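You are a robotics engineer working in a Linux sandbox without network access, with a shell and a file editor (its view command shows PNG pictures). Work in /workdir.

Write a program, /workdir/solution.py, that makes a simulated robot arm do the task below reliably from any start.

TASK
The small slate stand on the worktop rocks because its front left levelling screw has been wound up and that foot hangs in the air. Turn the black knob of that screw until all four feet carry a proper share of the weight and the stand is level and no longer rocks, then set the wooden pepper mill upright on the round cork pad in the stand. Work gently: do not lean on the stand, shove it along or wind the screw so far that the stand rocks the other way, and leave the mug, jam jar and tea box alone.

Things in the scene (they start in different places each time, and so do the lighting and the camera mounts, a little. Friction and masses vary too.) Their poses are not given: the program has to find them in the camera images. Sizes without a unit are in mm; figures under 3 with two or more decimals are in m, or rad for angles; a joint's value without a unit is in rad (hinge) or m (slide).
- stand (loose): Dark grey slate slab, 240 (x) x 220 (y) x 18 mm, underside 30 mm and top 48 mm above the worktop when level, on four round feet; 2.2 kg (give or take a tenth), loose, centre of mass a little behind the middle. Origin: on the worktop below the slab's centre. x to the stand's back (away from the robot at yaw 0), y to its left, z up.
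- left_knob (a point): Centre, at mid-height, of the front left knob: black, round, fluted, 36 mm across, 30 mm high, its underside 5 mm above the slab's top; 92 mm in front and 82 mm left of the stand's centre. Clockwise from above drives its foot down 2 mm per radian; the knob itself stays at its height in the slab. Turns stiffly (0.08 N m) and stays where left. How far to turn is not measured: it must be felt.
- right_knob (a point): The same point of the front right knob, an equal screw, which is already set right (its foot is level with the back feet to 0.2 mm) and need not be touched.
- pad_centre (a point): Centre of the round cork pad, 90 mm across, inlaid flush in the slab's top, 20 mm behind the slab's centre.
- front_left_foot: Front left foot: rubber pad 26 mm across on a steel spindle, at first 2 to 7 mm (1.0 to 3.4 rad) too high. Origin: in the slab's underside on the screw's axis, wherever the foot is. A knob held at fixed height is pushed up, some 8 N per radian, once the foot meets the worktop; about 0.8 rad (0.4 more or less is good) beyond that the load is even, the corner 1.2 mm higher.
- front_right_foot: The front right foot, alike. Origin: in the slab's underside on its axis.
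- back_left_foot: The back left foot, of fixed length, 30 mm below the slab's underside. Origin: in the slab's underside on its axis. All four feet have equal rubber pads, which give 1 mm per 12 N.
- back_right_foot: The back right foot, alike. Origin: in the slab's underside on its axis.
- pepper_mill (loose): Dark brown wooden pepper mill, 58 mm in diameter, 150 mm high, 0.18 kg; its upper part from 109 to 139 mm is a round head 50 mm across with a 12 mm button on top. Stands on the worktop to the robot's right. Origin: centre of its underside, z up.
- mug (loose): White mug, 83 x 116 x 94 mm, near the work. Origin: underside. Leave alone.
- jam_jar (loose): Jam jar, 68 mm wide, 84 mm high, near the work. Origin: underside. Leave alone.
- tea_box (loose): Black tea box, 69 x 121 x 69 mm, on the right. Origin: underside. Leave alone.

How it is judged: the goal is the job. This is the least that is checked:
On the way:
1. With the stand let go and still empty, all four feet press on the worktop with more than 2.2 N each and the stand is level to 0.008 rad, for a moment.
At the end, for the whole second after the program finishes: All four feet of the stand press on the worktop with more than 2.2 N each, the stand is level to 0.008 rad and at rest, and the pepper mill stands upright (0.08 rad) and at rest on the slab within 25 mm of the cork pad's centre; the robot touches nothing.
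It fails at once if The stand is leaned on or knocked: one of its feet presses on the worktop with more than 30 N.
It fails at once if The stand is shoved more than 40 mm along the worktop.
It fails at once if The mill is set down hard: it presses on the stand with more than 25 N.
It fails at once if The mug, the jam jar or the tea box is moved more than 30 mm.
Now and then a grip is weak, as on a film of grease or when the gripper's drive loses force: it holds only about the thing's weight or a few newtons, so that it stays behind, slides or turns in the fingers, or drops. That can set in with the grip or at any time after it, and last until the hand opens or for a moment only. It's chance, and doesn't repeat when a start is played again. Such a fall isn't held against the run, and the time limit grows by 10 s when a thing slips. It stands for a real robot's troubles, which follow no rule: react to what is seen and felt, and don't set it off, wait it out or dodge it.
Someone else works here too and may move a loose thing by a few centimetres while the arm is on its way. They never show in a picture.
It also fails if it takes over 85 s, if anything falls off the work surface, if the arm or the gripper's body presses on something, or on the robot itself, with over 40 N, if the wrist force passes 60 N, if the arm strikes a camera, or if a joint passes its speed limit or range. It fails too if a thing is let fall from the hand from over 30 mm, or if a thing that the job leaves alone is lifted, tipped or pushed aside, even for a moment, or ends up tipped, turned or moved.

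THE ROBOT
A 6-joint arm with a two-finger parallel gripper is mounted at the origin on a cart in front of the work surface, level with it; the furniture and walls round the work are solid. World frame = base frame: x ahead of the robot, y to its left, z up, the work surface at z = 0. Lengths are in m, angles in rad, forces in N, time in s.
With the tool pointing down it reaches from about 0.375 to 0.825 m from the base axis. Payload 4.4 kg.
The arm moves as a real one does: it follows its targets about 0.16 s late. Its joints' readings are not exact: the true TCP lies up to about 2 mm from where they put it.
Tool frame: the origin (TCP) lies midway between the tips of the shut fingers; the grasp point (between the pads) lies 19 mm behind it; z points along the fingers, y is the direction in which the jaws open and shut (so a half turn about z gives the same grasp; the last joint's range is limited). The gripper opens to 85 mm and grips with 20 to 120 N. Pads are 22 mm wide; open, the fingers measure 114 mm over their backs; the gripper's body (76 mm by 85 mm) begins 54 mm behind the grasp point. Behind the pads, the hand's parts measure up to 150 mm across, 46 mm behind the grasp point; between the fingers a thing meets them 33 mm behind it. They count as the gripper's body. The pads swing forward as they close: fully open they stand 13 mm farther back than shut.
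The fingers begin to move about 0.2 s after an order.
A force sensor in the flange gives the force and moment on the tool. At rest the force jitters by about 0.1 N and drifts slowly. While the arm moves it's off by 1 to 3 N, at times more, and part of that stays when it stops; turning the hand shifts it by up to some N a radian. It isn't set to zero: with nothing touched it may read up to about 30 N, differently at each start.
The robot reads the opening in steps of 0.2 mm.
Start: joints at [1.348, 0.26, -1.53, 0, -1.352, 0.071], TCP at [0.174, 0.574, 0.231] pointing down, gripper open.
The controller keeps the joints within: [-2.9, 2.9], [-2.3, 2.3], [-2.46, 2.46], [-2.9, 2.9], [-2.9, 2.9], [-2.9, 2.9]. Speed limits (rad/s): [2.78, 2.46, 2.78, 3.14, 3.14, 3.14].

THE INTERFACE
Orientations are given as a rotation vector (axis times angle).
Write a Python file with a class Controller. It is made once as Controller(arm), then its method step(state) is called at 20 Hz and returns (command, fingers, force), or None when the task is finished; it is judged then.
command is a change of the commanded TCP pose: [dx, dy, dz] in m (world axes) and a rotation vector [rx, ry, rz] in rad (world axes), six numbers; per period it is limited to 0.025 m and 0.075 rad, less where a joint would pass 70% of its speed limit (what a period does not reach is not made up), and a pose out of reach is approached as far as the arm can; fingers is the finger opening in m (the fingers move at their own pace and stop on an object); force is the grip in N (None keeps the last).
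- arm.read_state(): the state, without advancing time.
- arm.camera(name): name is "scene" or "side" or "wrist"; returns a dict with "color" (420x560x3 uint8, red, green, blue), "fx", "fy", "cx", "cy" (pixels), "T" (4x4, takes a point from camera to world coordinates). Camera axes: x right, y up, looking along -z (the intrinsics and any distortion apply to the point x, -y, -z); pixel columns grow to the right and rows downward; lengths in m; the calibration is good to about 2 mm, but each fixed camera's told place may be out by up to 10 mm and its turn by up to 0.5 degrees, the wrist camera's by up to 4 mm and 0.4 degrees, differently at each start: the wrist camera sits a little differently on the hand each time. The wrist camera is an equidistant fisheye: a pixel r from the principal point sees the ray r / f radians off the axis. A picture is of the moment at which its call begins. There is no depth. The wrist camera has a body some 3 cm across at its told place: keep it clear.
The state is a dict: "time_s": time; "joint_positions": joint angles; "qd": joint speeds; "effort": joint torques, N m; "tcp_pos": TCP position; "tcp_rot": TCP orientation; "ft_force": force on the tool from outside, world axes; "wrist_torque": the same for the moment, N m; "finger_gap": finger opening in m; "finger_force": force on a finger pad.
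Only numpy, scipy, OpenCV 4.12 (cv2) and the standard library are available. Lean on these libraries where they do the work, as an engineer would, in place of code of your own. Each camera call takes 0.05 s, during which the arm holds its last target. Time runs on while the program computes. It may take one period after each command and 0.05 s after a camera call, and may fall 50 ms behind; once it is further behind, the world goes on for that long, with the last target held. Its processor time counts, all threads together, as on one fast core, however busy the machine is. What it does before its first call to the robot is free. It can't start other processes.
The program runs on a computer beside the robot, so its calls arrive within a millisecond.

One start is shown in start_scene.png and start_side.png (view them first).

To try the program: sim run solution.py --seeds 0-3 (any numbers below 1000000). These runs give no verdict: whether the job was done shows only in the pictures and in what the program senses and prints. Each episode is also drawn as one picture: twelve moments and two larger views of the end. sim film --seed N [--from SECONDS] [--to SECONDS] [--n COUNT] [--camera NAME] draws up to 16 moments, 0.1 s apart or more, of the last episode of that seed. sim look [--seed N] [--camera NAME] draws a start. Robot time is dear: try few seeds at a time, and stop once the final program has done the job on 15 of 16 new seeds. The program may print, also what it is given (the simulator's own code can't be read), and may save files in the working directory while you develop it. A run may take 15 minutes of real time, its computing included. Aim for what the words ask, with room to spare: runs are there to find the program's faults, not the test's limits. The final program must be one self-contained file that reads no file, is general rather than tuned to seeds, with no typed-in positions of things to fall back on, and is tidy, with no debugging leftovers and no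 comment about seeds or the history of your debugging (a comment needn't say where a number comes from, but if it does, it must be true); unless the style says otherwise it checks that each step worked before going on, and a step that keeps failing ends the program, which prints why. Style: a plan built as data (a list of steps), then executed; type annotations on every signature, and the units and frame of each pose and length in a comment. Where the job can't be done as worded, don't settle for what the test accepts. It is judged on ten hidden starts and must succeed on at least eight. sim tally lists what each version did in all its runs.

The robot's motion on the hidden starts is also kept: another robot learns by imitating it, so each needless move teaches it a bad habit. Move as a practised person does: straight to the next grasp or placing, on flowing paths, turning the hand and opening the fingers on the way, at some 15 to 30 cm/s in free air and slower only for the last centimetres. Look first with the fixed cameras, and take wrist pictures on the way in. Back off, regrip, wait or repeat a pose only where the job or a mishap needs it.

```bash
cd /workdir; ls -la; sim --help; python3 -c "import sys; print(sys.version)"; nproc
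```

View /workdir/start_scene.png

View /workdir/start_side.png

```text
total 676
drwxr-xr-x  3 agent agent   4096 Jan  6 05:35 .
drwxr-xr-x 23 root  root    4096 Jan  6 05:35 ..
drwxr-xr-x  2 agent agent   4096 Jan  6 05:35 pics
-rw-r--r--  1 agent agent 345013 Jan  1  1970 start_scene.png
-rw-r--r--  1 agent agent 327825 Jan  1  1970 start_side.png
usage: sim [-h] {run,look,film,tally} ...

positional arguments:
  {run,look,film,tally}

options:
  -h, --help            show this help message and exit
3.13.15 (main, Aug  5 2026, 12:25:43) [GCC 15.3.0]
4
```

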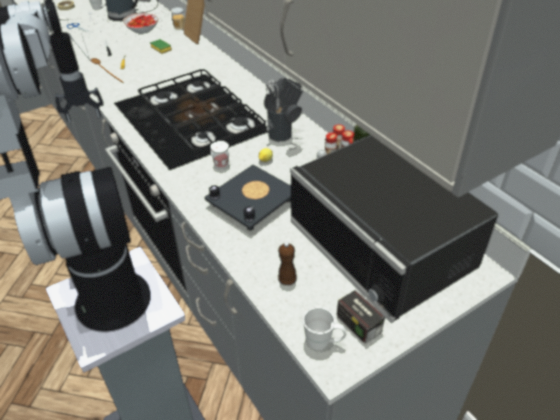

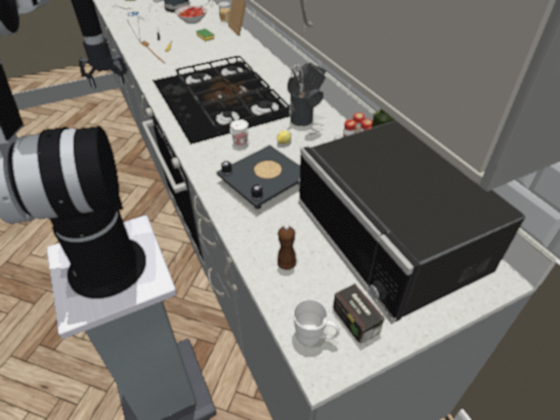

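```bash
cd /workdir; for c in run look film tally; do sim $c --help; done; ls pics; python3 -c "import cv2, scipy, numpy; print(cv2.__version__, scipy.__version__, numpy.__version__)"; python3 -c "import matplotlib" 
```

```bash
cd /workdir; sim look --seed 1; sim look --seed 1 --camera wrist; ls pics
```

```text
usage: sim run [-h] [--seeds SEEDS] [--film] program

positional arguments:
  program

options:
  -h, --help     show this help message and exit
  --seeds SEEDS
  --film
usage: sim look [-h] [--seed SEED] [--camera CAMERA]

options:
  -h, --help       show this help message and exit
  --seed SEED
  --camera CAMERA
usage: sim film [-h] [--seed SEED] [--from START] [--to STOP] [--n N]
                [--camera CAMERA]

options:
  -h, --help       show this help message and exit
  --seed SEED
  --from START
  --to STOP
  --n N
  --camera CAMERA
usage: sim tally [-h] [program]

positional arguments:
  program

options:
  -h, --help  show this help message and exit
4.12.0 1.16.1 2.3.5
Traceback (most recent call last):
  File "<string>", line 1, in <module>
    import matplotlib
ModuleNotFoundError: No module named 'matplotlib'
```

```text
picture: /workdir/pics/look_1.png
picture: /workdir/pics/look_2.png
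look_1.png
look_2.png
```

View /workdir/pics/look_1.png

View /workdir/pics/look_2.png

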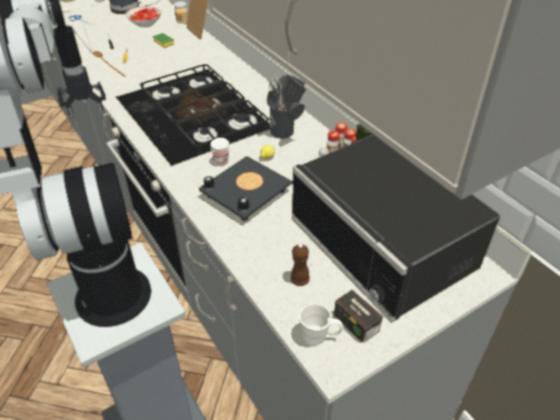

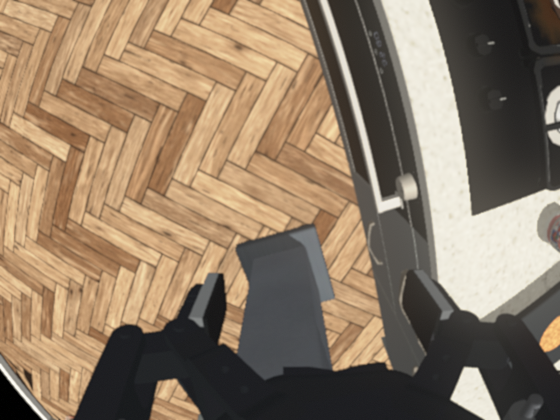

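```bash
cd /workdir; mkdir -p data dev; cat > dev/grab.py <<'E'
import numpy as np, pickle, time, os
class Controller:
    def __init__(self, arm):
        self.arm=arm
    def step(self, s):
        d={n:self.arm.camera(n) for n in ("scene","side","wrist")}
        d['state']=s
        k=len([f for f in os.listdir('/workdir/data') if f.startswith('g_')])
        pickle.dump(d,open(f'/workdir/data/g_{time.time_ns()}.pkl','wb'))
        np.set_printoptions(precision=4,suppress=True)
        print(s)
        for n in ("scene","side","wrist"):
            print(n,{k:v for k,v in d[n].items() if k!='color'})
        return None
E
sim run dev/grab.py --seeds 0-7; ls data pics
```

```text
seed 0: ran (1.45 s)
  peaks (forces smoothed over 0.04 s; joint_speed as a share of its limit): {'wrist_N': 0.03, 'joint_speed': 0.0}
  printed:
    {'time_s': 0.0, 'joint_positions': array([ 1.3482,  0.2605, -1.5304,  0.0001, -1.3517,  0.0713]), 'qd': array([ 0.0007, -0.0003, -0.0012, -0.0004, -0.001 ,  0.    ]), 'effort': array([ -0.0047, -56.3946,  46.6358,  -1.3221,  -0.0152,   0.0015]), 'tcp_pos': array([0.1737, 0.574 , 0.2307]), 'tcp_rot': array([ 2.5222,  1.872 , -0.0013]), 'ft_force': array([  6.0866,  11.6274, -19.4713]), 'wrist_torque': array([ 0.2988, -0.3649, -0.1236]), 'finger_force': 0.0, 'finger_gap': 0.08544}
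    scene {'fx': 542.8288364687653, 'fy': 542.8288364687653, 'cx': 279.8210196797209, 'cy': 211.1735101929987, 'T': array([[ 0.8321,  0.3968, -0.3876, -0.1415],
           [-0.554 ,  0.5598, -0.6162, -1.1019],
           [-0.0275,  0.7275,  0.6856,  1.248 ],
           [ 0.    ,  0.    ,  0.    ,  1.    ]])}
    side {'fx': 430.4623161035829, 'fy': 430.4623161035829, 'cx': 279.2107962703479, 'cy': 202.85033088672935, 'T': array([[ 0.8844,  0.3247, -0.3352,  0.09  ],
           [-0.4662,  0.5812, -0.667 , -0.9182],
           [-0.0217,  0.7461,  0.6654,  0.9399],
           [ 0.    ,  0.    ,  0.    ,  1.    ]])}
    wrist {'fx': 325.19226210127806, 'fy': 325.19226210127806, 'cx': 285.06773716119494, 'cy': 209.05849494052362, 'T': array([[ 0.9571,  0.2757,  0.0895,  0.1808],
           [-0.2899,  0.9095,  0.298 ,  0.656 ],
           [ 0.0008, -0.3111,  0.9504,  0.3733],
           [ 0.    ,  0.    ,  0.    ,  1.    ]])}
seed 1: ran (1.45 s)
  peaks (forces smoothed over 0.04 s; joint_speed as a share of its limit): {'wrist_N': 0.03, 'joint_speed': 0.0}
  printed:
    {'time_s': 0.0, 'joint_positions': array([ 1.3482,  0.2605, -1.5304,  0.0001, -1.3517,  0.0713]), 'qd': array([-0.0002,  0.0003, -0.001 ,  0.0001,  0.0013,  0.0011]), 'effort': array([ -0.0039, -56.3996,  46.6376,  -1.3215,  -0.011 ,   0.0036]), 'tcp_pos': array([0.1737, 0.574 , 0.2307]), 'tcp_rot': array([ 2.5222,  1.872 , -0.0013]), 'ft_force': array([  1.7119, -11.1354,  -5.0223]), 'wrist_torque': array([-0.1181,  0.0433, -0.1225]), 'finger_force': 0.0, 'finger_gap': 0.08544}
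    scene {'fx': 542.8288364687653, 'fy': 542.8288364687653, 'cx': 279.8210196797209, 'cy': 211.1735101929987, 'T': array([[ 0.8387,  0.3731, -0.3968, -0.1236],
           [-0.5447,  0.5709, -0.6143, -1.0823],
           [-0.0027,  0.7313,  0.682 ,  1.2469],
           [ 0.    ,  0.    ,  0.    ,  1.    ]])}
    side {'fx': 430.4623161035829, 'fy': 430.4623161035829, 'cx': 279.2107962703479, 'cy': 202.85033088672935, 'T': array([[ 0.8917,  0.3181, -0.3219,  0.1077],
           [-0.4525,  0.6127, -0.648 , -0.9136],
           [-0.0089,  0.7235,  0.6903,  0.9636],
           [ 0.    ,  0.    ,  0.    ,  1.    ]])}
    wrist {'fx': 325.19226210127806, 'fy': 325.19226210127806, 'cx': 285.06773716119494, 'cy': 209.05849494052362, 'T': array([[ 0.9571,  0.2757,  0.0895,  0.1808],
           [-0.2899,  0.9095,  0.298 ,  0.656 ],
           [ 0.0008, -0.3111,  0.9504,  0.3733],
           [ 0.    ,  0.    ,  0.    ,  1.    ]])}
seed 2: ran (1.45 s)
  peaks (forces smoothed over 0.04 s; joint_speed as a share of its limit): {'wrist_N': 0.03, 'joint_speed': 0.0}
  printed:
    {'time_s': 0.0, 'joint_positions': array([ 1.3482,  0.2605, -1.5304,  0.0001, -1.3517,  0.0713]), 'qd': array([-0.0003, -0.0005,  0.0008,  0.0006,  0.0007, -0.0009]), 'effort': array([ -0.0047, -56.403 ,  46.6356,  -1.3222,  -0.0149,  -0.0027]), 'tcp_pos': array([0.1737, 0.574 , 0.2307]), 'tcp_rot': array([ 2.5222,  1.872 , -0.0013]), 'ft_force': array([ -0.4557,  -4.2016, -16.7233]), 'wrist_torque': array([ 0.1309,  0.2341, -0.0611]), 'finger_force': 0.0, 'finger_gap': 0.08544}
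    scene {'fx': 542.8288364687653, 'fy': 542.8288364687653, 'cx': 279.8210196797209, 'cy': 211.1735101929987, 'T': array([[ 0.8429,  0.3681, -0.3924, -0.1475],
           [-0.538 ,  0.5787, -0.6129, -1.099 ],
           [ 0.0015,  0.7277,  0.6859,  1.2527],
           [ 0.    ,  0.    ,  0.    ,  1.    ]])}
    side {'fx': 430.4623161035829, 'fy': 430.4623161035829, 'cx': 279.2107962703479, 'cy': 202.85033088672935, 'T': array([[ 0.8931,  0.3038, -0.3319,  0.1139],
           [-0.4497,  0.5821, -0.6774, -0.9162],
           [-0.0126,  0.7542,  0.6565,  0.9593],
           [ 0.    ,  0.    ,  0.    ,  1.    ]])}
    wrist {'fx': 325.19226210127806, 'fy': 325.19226210127806, 'cx': 285.06773716119494, 'cy': 209.05849494052362, 'T': array([[ 0.9571,  0.2757,  0.0895,  0.1808],
           [-0.2899,  0.9095,  0.298 ,  0.656 ],
           [ 0.0008, -0.3111,  0.9504,  0.3733],
           [ 0.    ,  0.    ,  0.    ,  1.    ]])}
seed 3: ran (1.45 s)
  peaks (forces smoothed over 0.04 s; joint_speed as a share of its limit): {'wrist_N': 0.03, 'joint_speed': 0.0}
  printed:
    {'time_s': 0.0, 'joint_positions': array([ 1.3482,  0.2605, -1.5304,  0.0001, -1.3517,  0.0713]), 'qd': array([-0.0005,  0.0007,  0.0001,  0.0008, -0.0002, -0.0006]), 'effort': array([ -0.0079, -56.4087,  46.6347,  -1.3179,  -0.0131,  -0.0005]), 'tcp_pos': array([0.1737, 0.574 , 0.2307]), 'tcp_rot': array([ 2.5222,  1.872 , -0.0013]), 'ft_force': array([5.5036, 0.0223, 0.6007]), 'wrist_torque': array([-0.0026, -0.0717, -0.034 ]), 'finger_force': 0.0, 'finger_gap': 0.08544}
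    scene {'fx': 542.8288364687653, 'fy': 542.8288364687653, 'cx': 279.8210196797209, 'cy': 211.1735101929987, 'T': array([[ 0.8571,  0.3395, -0.3874, -0.1366],
           [-0.5147,  0.5958, -0.6165, -1.0864],
           [ 0.0215,  0.7278,  0.6854,  1.2572],
           [ 0.    ,  0.    ,  0.    ,  1.    ]])}
    side {'fx': 430.4623161035829, 'fy': 430.4623161035829, 'cx': 279.2107962703479, 'cy': 202.85033088672935, 'T': array([[ 0.8988,  0.2761, -0.3406,  0.0895],
           [-0.4377,  0.6106, -0.66  , -0.9169],
           [ 0.0258,  0.7423,  0.6696,  0.9567],
           [ 0.    ,  0.    ,  0.    ,  1.    ]])}
    wrist {'fx': 325.19226210127806, 'fy': 325.19226210127806, 'cx': 285.06773716119494, 'cy': 209.05849494052362, 'T': array([[ 0.9571,  0.2757,  0.0895,  0.1808],
           [-0.2899,  0.9095,  0.298 ,  0.656 ],
           [ 0.0008, -0.3111,  0.9504,  0.3733],
           [ 0.    ,  0.    ,  0.    ,  1.    ]])}
seed 4: ran (1.45 s)
  peaks (forces smoothed over 0.04 s; joint_speed as a share of its limit): {'wrist_N': 0.03, 'joint_speed': 0.0}
  printed:
    {'time_s': 0.0, 'joint_positions': array([ 1.3482,  0.2605, -1.5304,  0.0001, -1.3517,  0.0713]), 'qd': array([-0.0001,  0.0004, -0.0003, -0.0004, -0.0006,  0.0003]), 'effort': array([ -0.0053, -56.406 ,  46.6347,  -1.3207,  -0.0183,  -0.0021]), 'tcp_pos': array([0.1737, 0.574 , 0.2307]), 'tcp_rot': array([ 2.5222,  1.872 , -0.0013]), 'ft_force': array([-13.7476,  -1.1902,  -4.1352]), 'wrist_torque': array([ 0.0108,  0.4312, -0.1452]), 'finger_force': 0.0, 'finger_gap': 0.08544}
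    scene {'fx': 542.8288364687653, 'fy': 542.8288364687653, 'cx': 279.8210196797209, 'cy': 211.1735101929987, 'T': array([[ 0.8416,  0.3775, -0.3863, -0.1306],
           [-0.5401,  0.5897, -0.6005, -1.0768],
           [ 0.0011,  0.714 ,  0.7001,  1.2721],
           [ 0.    ,  0.    ,  0.    ,  1.    ]])}
    side {'fx': 430.4623161035829, 'fy': 430.4623161035829, 'cx': 279.2107962703479, 'cy': 202.85033088672935, 'T': array([[ 0.8926,  0.2946, -0.3413,  0.0965],
           [-0.4507,  0.6046, -0.6568, -0.9137],
           [ 0.0129,  0.7401,  0.6724,  0.9642],
           [ 0.    ,  0.    ,  0.    ,  1.    ]])}
    wrist {'fx': 325.19226210127806, 'fy': 325.19226210127806, 'cx': 285.06773716119494, 'cy': 209.05849494052362, 'T': array([[ 0.9571,  0.2757,  0.0895,  0.1808],
           [-0.2899,  0.9095,  0.298 ,  0.656 ],
           [ 0.0008, -0.3111,  0.9504,  0.3733],
           [ 0.    ,  0.    ,  0.    ,  1.    ]])}
seed 5: ran (1.45 s)
  peaks (forces smoothed over 0.04 s; joint_speed as a share of its limit): {'wrist_N': 0.03, 'joint_speed': 0.0}
  printed:
    {'time_s': 0.0, 'joint_positions': array([ 1.3482,  0.2605, -1.5304,  0.0001, -1.3517,  0.0713]), 'qd': array([ 0.0004,  0.0014, -0.0006, -0.001 ,  0.0004, -0.    ]), 'effort': array([ -0.005 , -56.413 ,  46.6309,  -1.3189,  -0.0193,   0.0018]), 'tcp_pos': array([0.1737, 0.574 , 0.2307]), 'tcp_rot': array([ 2.5222,  1.872 , -0.0013]), 'ft_force': array([  2.6311, -13.6654,  -2.6827]), 'wrist_torque': array([-0.8158, -0.2685,  0.558 ]), 'finger_force': 0.0, 'finger_gap': 0.08544}
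    scene {'fx': 542.8288364687653, 'fy': 542.8288364687653, 'cx': 279.8210196797209, 'cy': 211.1735101929987, 'T': array([[ 0.8305,  0.3851, -0.4024, -0.1327],
           [-0.5569,  0.5604, -0.6131, -1.0717],
           [-0.0106,  0.7332,  0.6799,  1.2476],
           [ 0.    ,  0.    ,  0.    ,  1.    ]])}
    side {'fx': 430.4623161035829, 'fy': 430.4623161035829, 'cx': 279.2107962703479, 'cy': 202.85033088672935, 'T': array([[ 0.9044,  0.2931, -0.3101,  0.1164],
           [-0.4264,  0.5936, -0.6825, -0.9242],
           [-0.016 ,  0.7495,  0.6619,  0.9517],
           [ 0.    ,  0.    ,  0.    ,  1.    ]])}
    wrist {'fx': 325.19226210127806, 'fy': 325.19226210127806, 'cx': 285.06773716119494, 'cy': 209.05849494052362, 'T': array([[ 0.9571,  0.2757,  0.0895,  0.1808],
           [-0.2899,  0.9095,  0.298 ,  0.656 ],
           [ 0.0008, -0.3111,  0.9504,  0.3733],
           [ 0.    ,  0.    ,  0.    ,  1.    ]])}
seed 6: ran (1.45 s)
  peaks (forces smoothed over 0.04 s; joint_speed as a share of its limit): {'wrist_N': 0.03, 'joint_speed': 0.0}
  printed:
    {'time_s': 0.0, 'joint_positions': array([ 1.3482,  0.2605, -1.5304,  0.0001, -1.3517,  0.0713]), 'qd': array([-0.0006,  0.0011,  0.0001, -0.0005, -0.0004,  0.0004]), 'effort': array([ -0.0065, -56.4064,  46.6353,  -1.3171,  -0.0112,   0.0017]), 'tcp_pos': array([0.1737, 0.574 , 0.2307]), 'tcp_rot': array([ 2.5222,  1.8719, -0.0013]), 'ft_force': array([-6.0401, 15.4957,  1.7191]), 'wrist_torque': array([0.405 , 0.1343, 0.1481]), 'finger_force': 0.0, 'finger_gap': 0.08544}
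    scene {'fx': 542.8288364687653, 'fy': 542.8288364687653, 'cx': 279.8210196797209, 'cy': 211.1735101929987, 'T': array([[ 0.835 ,  0.387 , -0.3912, -0.1229],
           [-0.5501,  0.5702, -0.6101, -1.0707],
           [-0.0131,  0.7246,  0.6891,  1.2728],
           [ 0.    ,  0.    ,  0.    ,  1.    ]])}
    side {'fx': 430.4623161035829, 'fy': 430.4623161035829, 'cx': 279.2107962703479, 'cy': 202.85033088672935, 'T': array([[ 0.8973,  0.2883, -0.3341,  0.0912],
           [-0.4413,  0.5993, -0.6679, -0.9195],
           [ 0.0076,  0.7468,  0.665 ,  0.9672],
           [ 0.    ,  0.    ,  0.    ,  1.    ]])}
    wrist {'fx': 325.19226210127806, 'fy': 325.19226210127806, 'cx': 285.06773716119494, 'cy': 209.05849494052362, 'T': array([[ 0.9571,  0.2757,  0.0895,  0.1808],
           [-0.2899,  0.9095,  0.298 ,  0.656 ],
           [ 0.0008, -0.3111,  0.9504,  0.3733],
           [ 0.    ,  0.    ,  0.    ,  1.    ]])}
seed 7: ran (1.45 s)
  peaks (forces smoothed over 0.04 s; joint_speed as a share of its limit): {'wrist_N': 0.03, 'joint_speed': 0.0}
  printed:
    {'time_s': 0.0, 'joint_positions': array([ 1.3482,  0.2605, -1.5304,  0.0001, -1.3517,  0.0713]), 'qd': array([-0.0004,  0.0001,  0.0001,  0.0002,  0.001 , -0.0007]), 'effort': array([ -0.0054, -56.4021,  46.6322,  -1.3134,  -0.0178,  -0.0053]), 'tcp_pos': array([0.1737, 0.574 , 0.2307]), 'tcp_rot': array([ 2.5222,  1.872 , -0.0013]), 'ft_force': array([  3.2611, -10.8786,   1.1961]), 'wrist_torque': array([-0.2276, -0.0717,  0.0109]), 'finger_force': 0.0, 'finger_gap': 0.08544}
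    scene {'fx': 542.8288364687653, 'fy': 542.8288364687653, 'cx': 279.8210196797209, 'cy': 211.1735101929987, 'T': array([[ 0.8226,  0.3925, -0.4114, -0.1565],
           [-0.5684,  0.5499, -0.612 , -1.0919],
           [-0.014 ,  0.7373,  0.6754,  1.2425],
           [ 0.    ,  0.    ,  0.    ,  1.    ]])}
    side {'fx': 430.4623161035829, 'fy': 430.4623161035829, 'cx': 279.2107962703479, 'cy': 202.85033088672935, 'T': array([[ 0.9044,  0.2672, -0.3326,  0.0908],
           [-0.4263,  0.5953, -0.6811, -0.935 ],
           [ 0.0161,  0.7578,  0.6523,  0.9366],
           [ 0.    ,  0.    ,  0.    ,  1.    ]])}
    wrist {'fx': 325.19226210127806, 'fy': 325.19226210127806, 'cx': 285.06773716119494, 'cy': 209.05849494052362, 'T': array([[ 0.9571,  0.2757,  0.0895,  0.1808],
           [-0.2899,  0.9095,  0.298 ,  0.656 ],
           [ 0.0008, -0.3111,  0.9504,  0.3733],
           [ 0.    ,  0.    ,  0.    ,  1.    ]])}
8 run
data:
g_1799213803747994955.pkl
g_1799213805820364713.pkl
g_1799213805901258102.pkl
g_1799213806220280445.pkl
g_1799213813657910198.pkl
g_1799213815098249077.pkl
g_1799213815538059218.pkl
g_1799213815986494734.pkl

pics:
look_1.png
look_2.png
```

```bash
cd /workdir; cat > dev/ortho.py <<'E'
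import numpy as np, pickle, glob, cv2
def proj(c,P):
    T=c['T']; q=(P-T[:3,3])@T[:3,:3]
    return np.stack([c['cx']+c['fx']*q[...,0]/-q[...,2], c['cy']+c['fy']*-q[...,1]/-q[...,2]],-1)
def ortho(c,z,x0=0.25,x1=1.0,y0=-0.75,y1=0.45,res=0.002):
    xs=np.arange(x1,x0,-res); ys=np.arange(y1,y0,-res)
    X,Y=np.meshgrid(xs,ys,indexing='ij')
    uv=proj(c,np.stack([X,Y,np.full_like(X,z)],-1)).astype('f4')
    im=cv2.remap(c['color'],uv[...,0],uv[...,1],cv2.INTER_CUBIC)
    for x in np.arange(0.3,x1,0.1):
        r=int((x1-x)/res); cv2.line(im,(0,r),(8,r),(0,255,0)); cv2.putText(im,'%.1f'%x,(8,r+4),0,0.35,(0,255,0))
    for y in np.arange(-0.7,y1,0.1):
        r=int((y1-y)/res); cv2.line(im,(r,0),(r,8),(0,255,0)); cv2.putText(im,'%.1f'%y,(r-10,18),0,0.35,(0,255,0))
    return im
if __name__=='__main__':
    D=[pickle.load(open(f,'rb')) for f in sorted(glob.glob('data/g_*'))]
    ims=[ortho(d['side'],0.048) for d in D]
    cv2.imwrite('pics/o.png',np.vstack([np.hstack(ims[i:i+2]) for i in range(0,8,2)])[...,::-1])
    ims=[cv2.resize(d[n]['color'][120:360,170:400],None,fx=2,fy=2,interpolation=cv2.INTER_CUBIC) for d in D[:4] for n in ('scene','side')]
    cv2.imwrite('pics/o2.png',np.vstack([np.hstack(ims[i:i+4]) for i in range(0,8,4)])[...,::-1])
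E
python3 dev/ortho.py
```

View /workdir/pics/o.png

View /workdir/pics/o2.png

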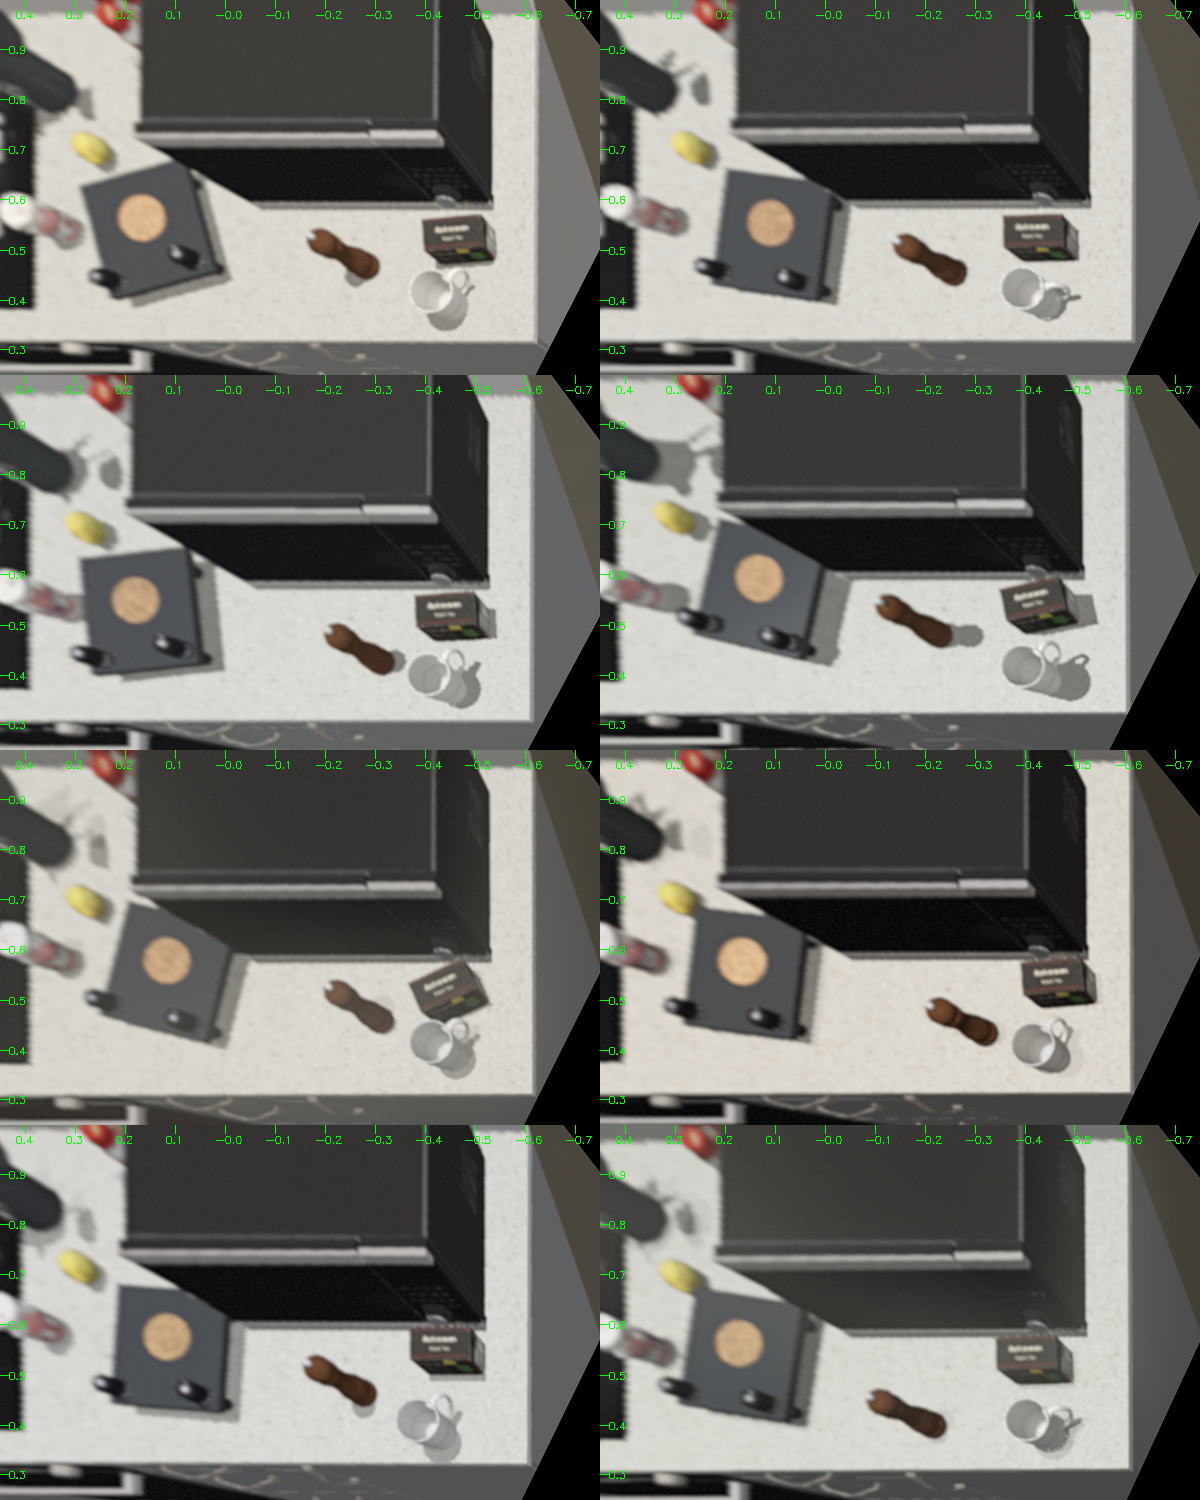

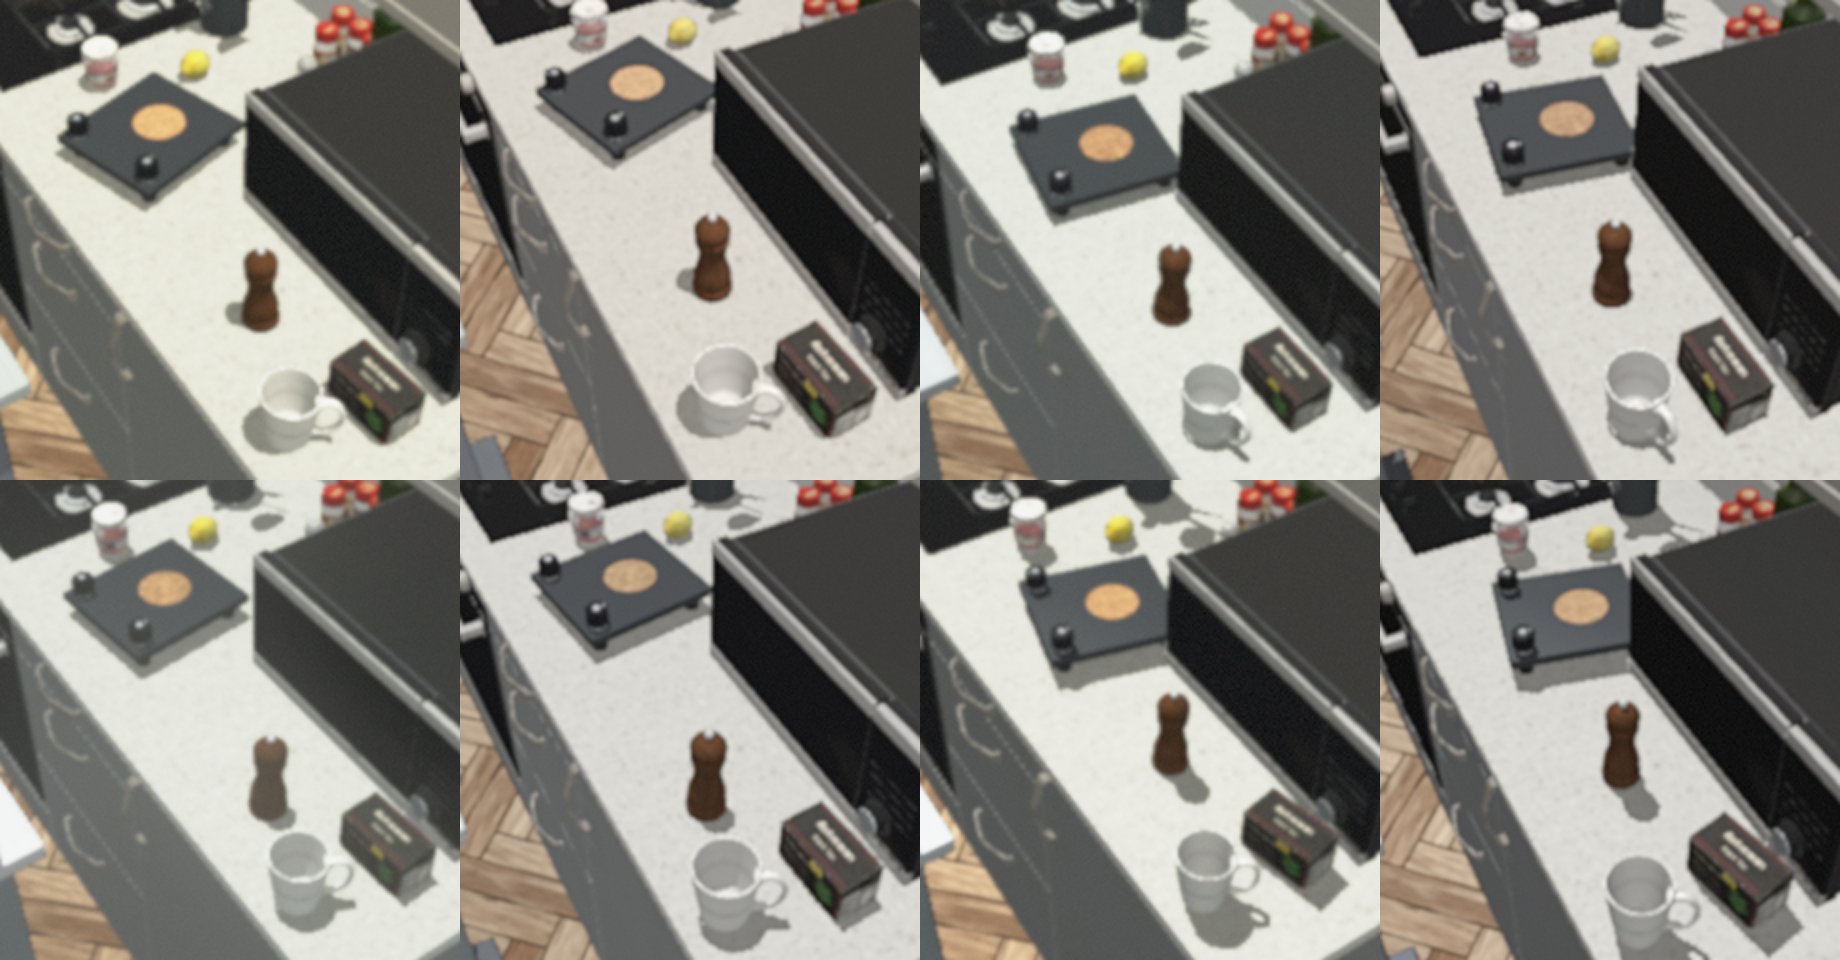

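```bash
cd /workdir; cat > dev/fly.py <<'E'
import numpy as np, pickle, time, cv2
from scipy.spatial.transform import Rotation as R
def proj(c,P):
    T=c['T']; q=(P-T[:3,3])@T[:3,:3]
    return np.stack([c['cx']+c['fx']*q[...,0]/-q[...,2], c['cy']+c['fy']*-q[...,1]/-q[...,2]],-1)
def ortho(c,z,res=0.003):
    X,Y=np.meshgrid(np.arange(.33,.8,res),np.arange(-.5,.45,res),indexing='ij')
    uv=proj(c,np.stack([X,Y,np.full_like(X,z)],-1)).astype('f4')
    return cv2.remap(c['color'],uv[...,0],uv[...,1],cv2.INTER_LINEAR).astype('f4'),X,Y
def coarse(c):
    im,X,Y=ortho(c,.048); r,g,b=im.transpose(2,0,1)
    cork=((r-b>35)&(r>130)&(r-g>12)).astype('f4'); dark=(im.max(2)<125).astype('f4')
    s=cv2.blur(cork,(25,25))*cv2.blur(dark,(55,55)); i=np.unravel_index(s.argmax(),s.shape); pad=np.array([X[i],Y[i]])
    brown=((r>1.35*b)&(r-b>12)&(r<130)&(r>1.15*g)).astype('f4'); s=cv2.blur(brown,(19,19)); i=np.unravel_index(s.argmax(),s.shape)
    return pad,np.array([X[i],Y[i]])
class Controller:
    def __init__(self, arm):
        self.arm=arm; self.g=self.run(); self.log=[]; self.pics=[]
    def step(self, s):
        self.s=s; self.log.append(s)
        return next(self.g,None)
    def snap(self,names=('wrist',)):
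        s=self.arm.read_state()
        self.pics.append(dict(state=s,**{n:self.arm.camera(n) for n in names}))
    def move(self,p,yaw,T,every=6,f=0.06):
        n=int(T/0.05); p0=self.p.copy(); y0=self.yaw
        for k in range(1,n+1):
            u=k/n; u=u*u*(3-2*u); q=p0+(np.array(p)-p0)*u; y=y0+(yaw-y0)*u
            c=np.r_[q-self.p,0,0,y-self.yaw]; self.p=q; self.yaw=y
            yield c,f,40
            if every and k%every==0: self.snap()
    def run(self):
        self.snap(('scene','side','wrist'))
        pad,mill=coarse(self.pics[0]['side']); print(pad,mill)
        self.p=self.s['tcp_pos'].copy(); self.yaw=1.277
        k=pad+[-.112,.082]
        yield from self.move([*k,.17],2.7,2.2)
        yield from self.move([*k,.105],2.7,1.0)
        yield from self.move([*k,.105],2.7,1.0,0)
        self.snap(('scene','side','wrist'))
        yield from self.move([*k,.105],-1.8,6.0,20)
        yield from self.move([*k,.105],-1.8,1.0,0)
        yield from self.move([*k,.25],-1.2,1.0)
        yield from self.move([*mill,.25],-0.5,2.5)
        yield from self.move([*mill,.17],-0.5,1.0)
        yield from self.move([*mill,.17],-0.5,0.5,0)
        self.snap(('scene','side','wrist'))
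        pickle.dump(dict(log=self.log,pics=self.pics),open(f'/workdir/data/f_{time.time_ns()}.pkl','wb'))
E
sim run dev/fly.py --seeds 0-2; ls data pics
```

```text
seed 0: ran (19.45 s)
  peaks (forces smoothed over 0.04 s; joint_speed as a share of its limit): {'wrist_N': 1.12, 'joint_speed': 0.46}
  printed:
    [0.552 0.181] [ 0.432 -0.302]
seed 1: ran (19.45 s)
  peaks (forces smoothed over 0.04 s; joint_speed as a share of its limit): {'wrist_N': 1.03, 'joint_speed': 0.47}
  printed:
    [0.564 0.166] [ 0.474 -0.272]
seed 2: ran (19.45 s)
  peaks (forces smoothed over 0.04 s; joint_speed as a share of its limit): {'wrist_N': 1.08, 'joint_speed': 0.49}; upsets: ['pepper_mill was moved 19 mm at 17.3 s']
  printed:
    [0.594 0.133] [ 0.489 -0.215]
seed 0 drawn, picture: /workdir/pics/film_11_0.png
seed 1 drawn, picture: /workdir/pics/film_11_1.png
seed 2 drawn, picture: /workdir/pics/film_11_2.png
3 run
data:
f_1799214015992811518.pkl
f_1799214017291140950.pkl
f_1799214042891517791.pkl
g_1799213803747994955.pkl
g_1799213805820364713.pkl
g_1799213805901258102.pkl
g_1799213806220280445.pkl
g_1799213813657910198.pkl
g_1799213815098249077.pkl
g_1799213815538059218.pkl
g_1799213815986494734.pkl

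pics:
film_11_0.png
film_11_1.png
film_11_2.png
look_1.png
look_2.png
o.png
o2.png
```

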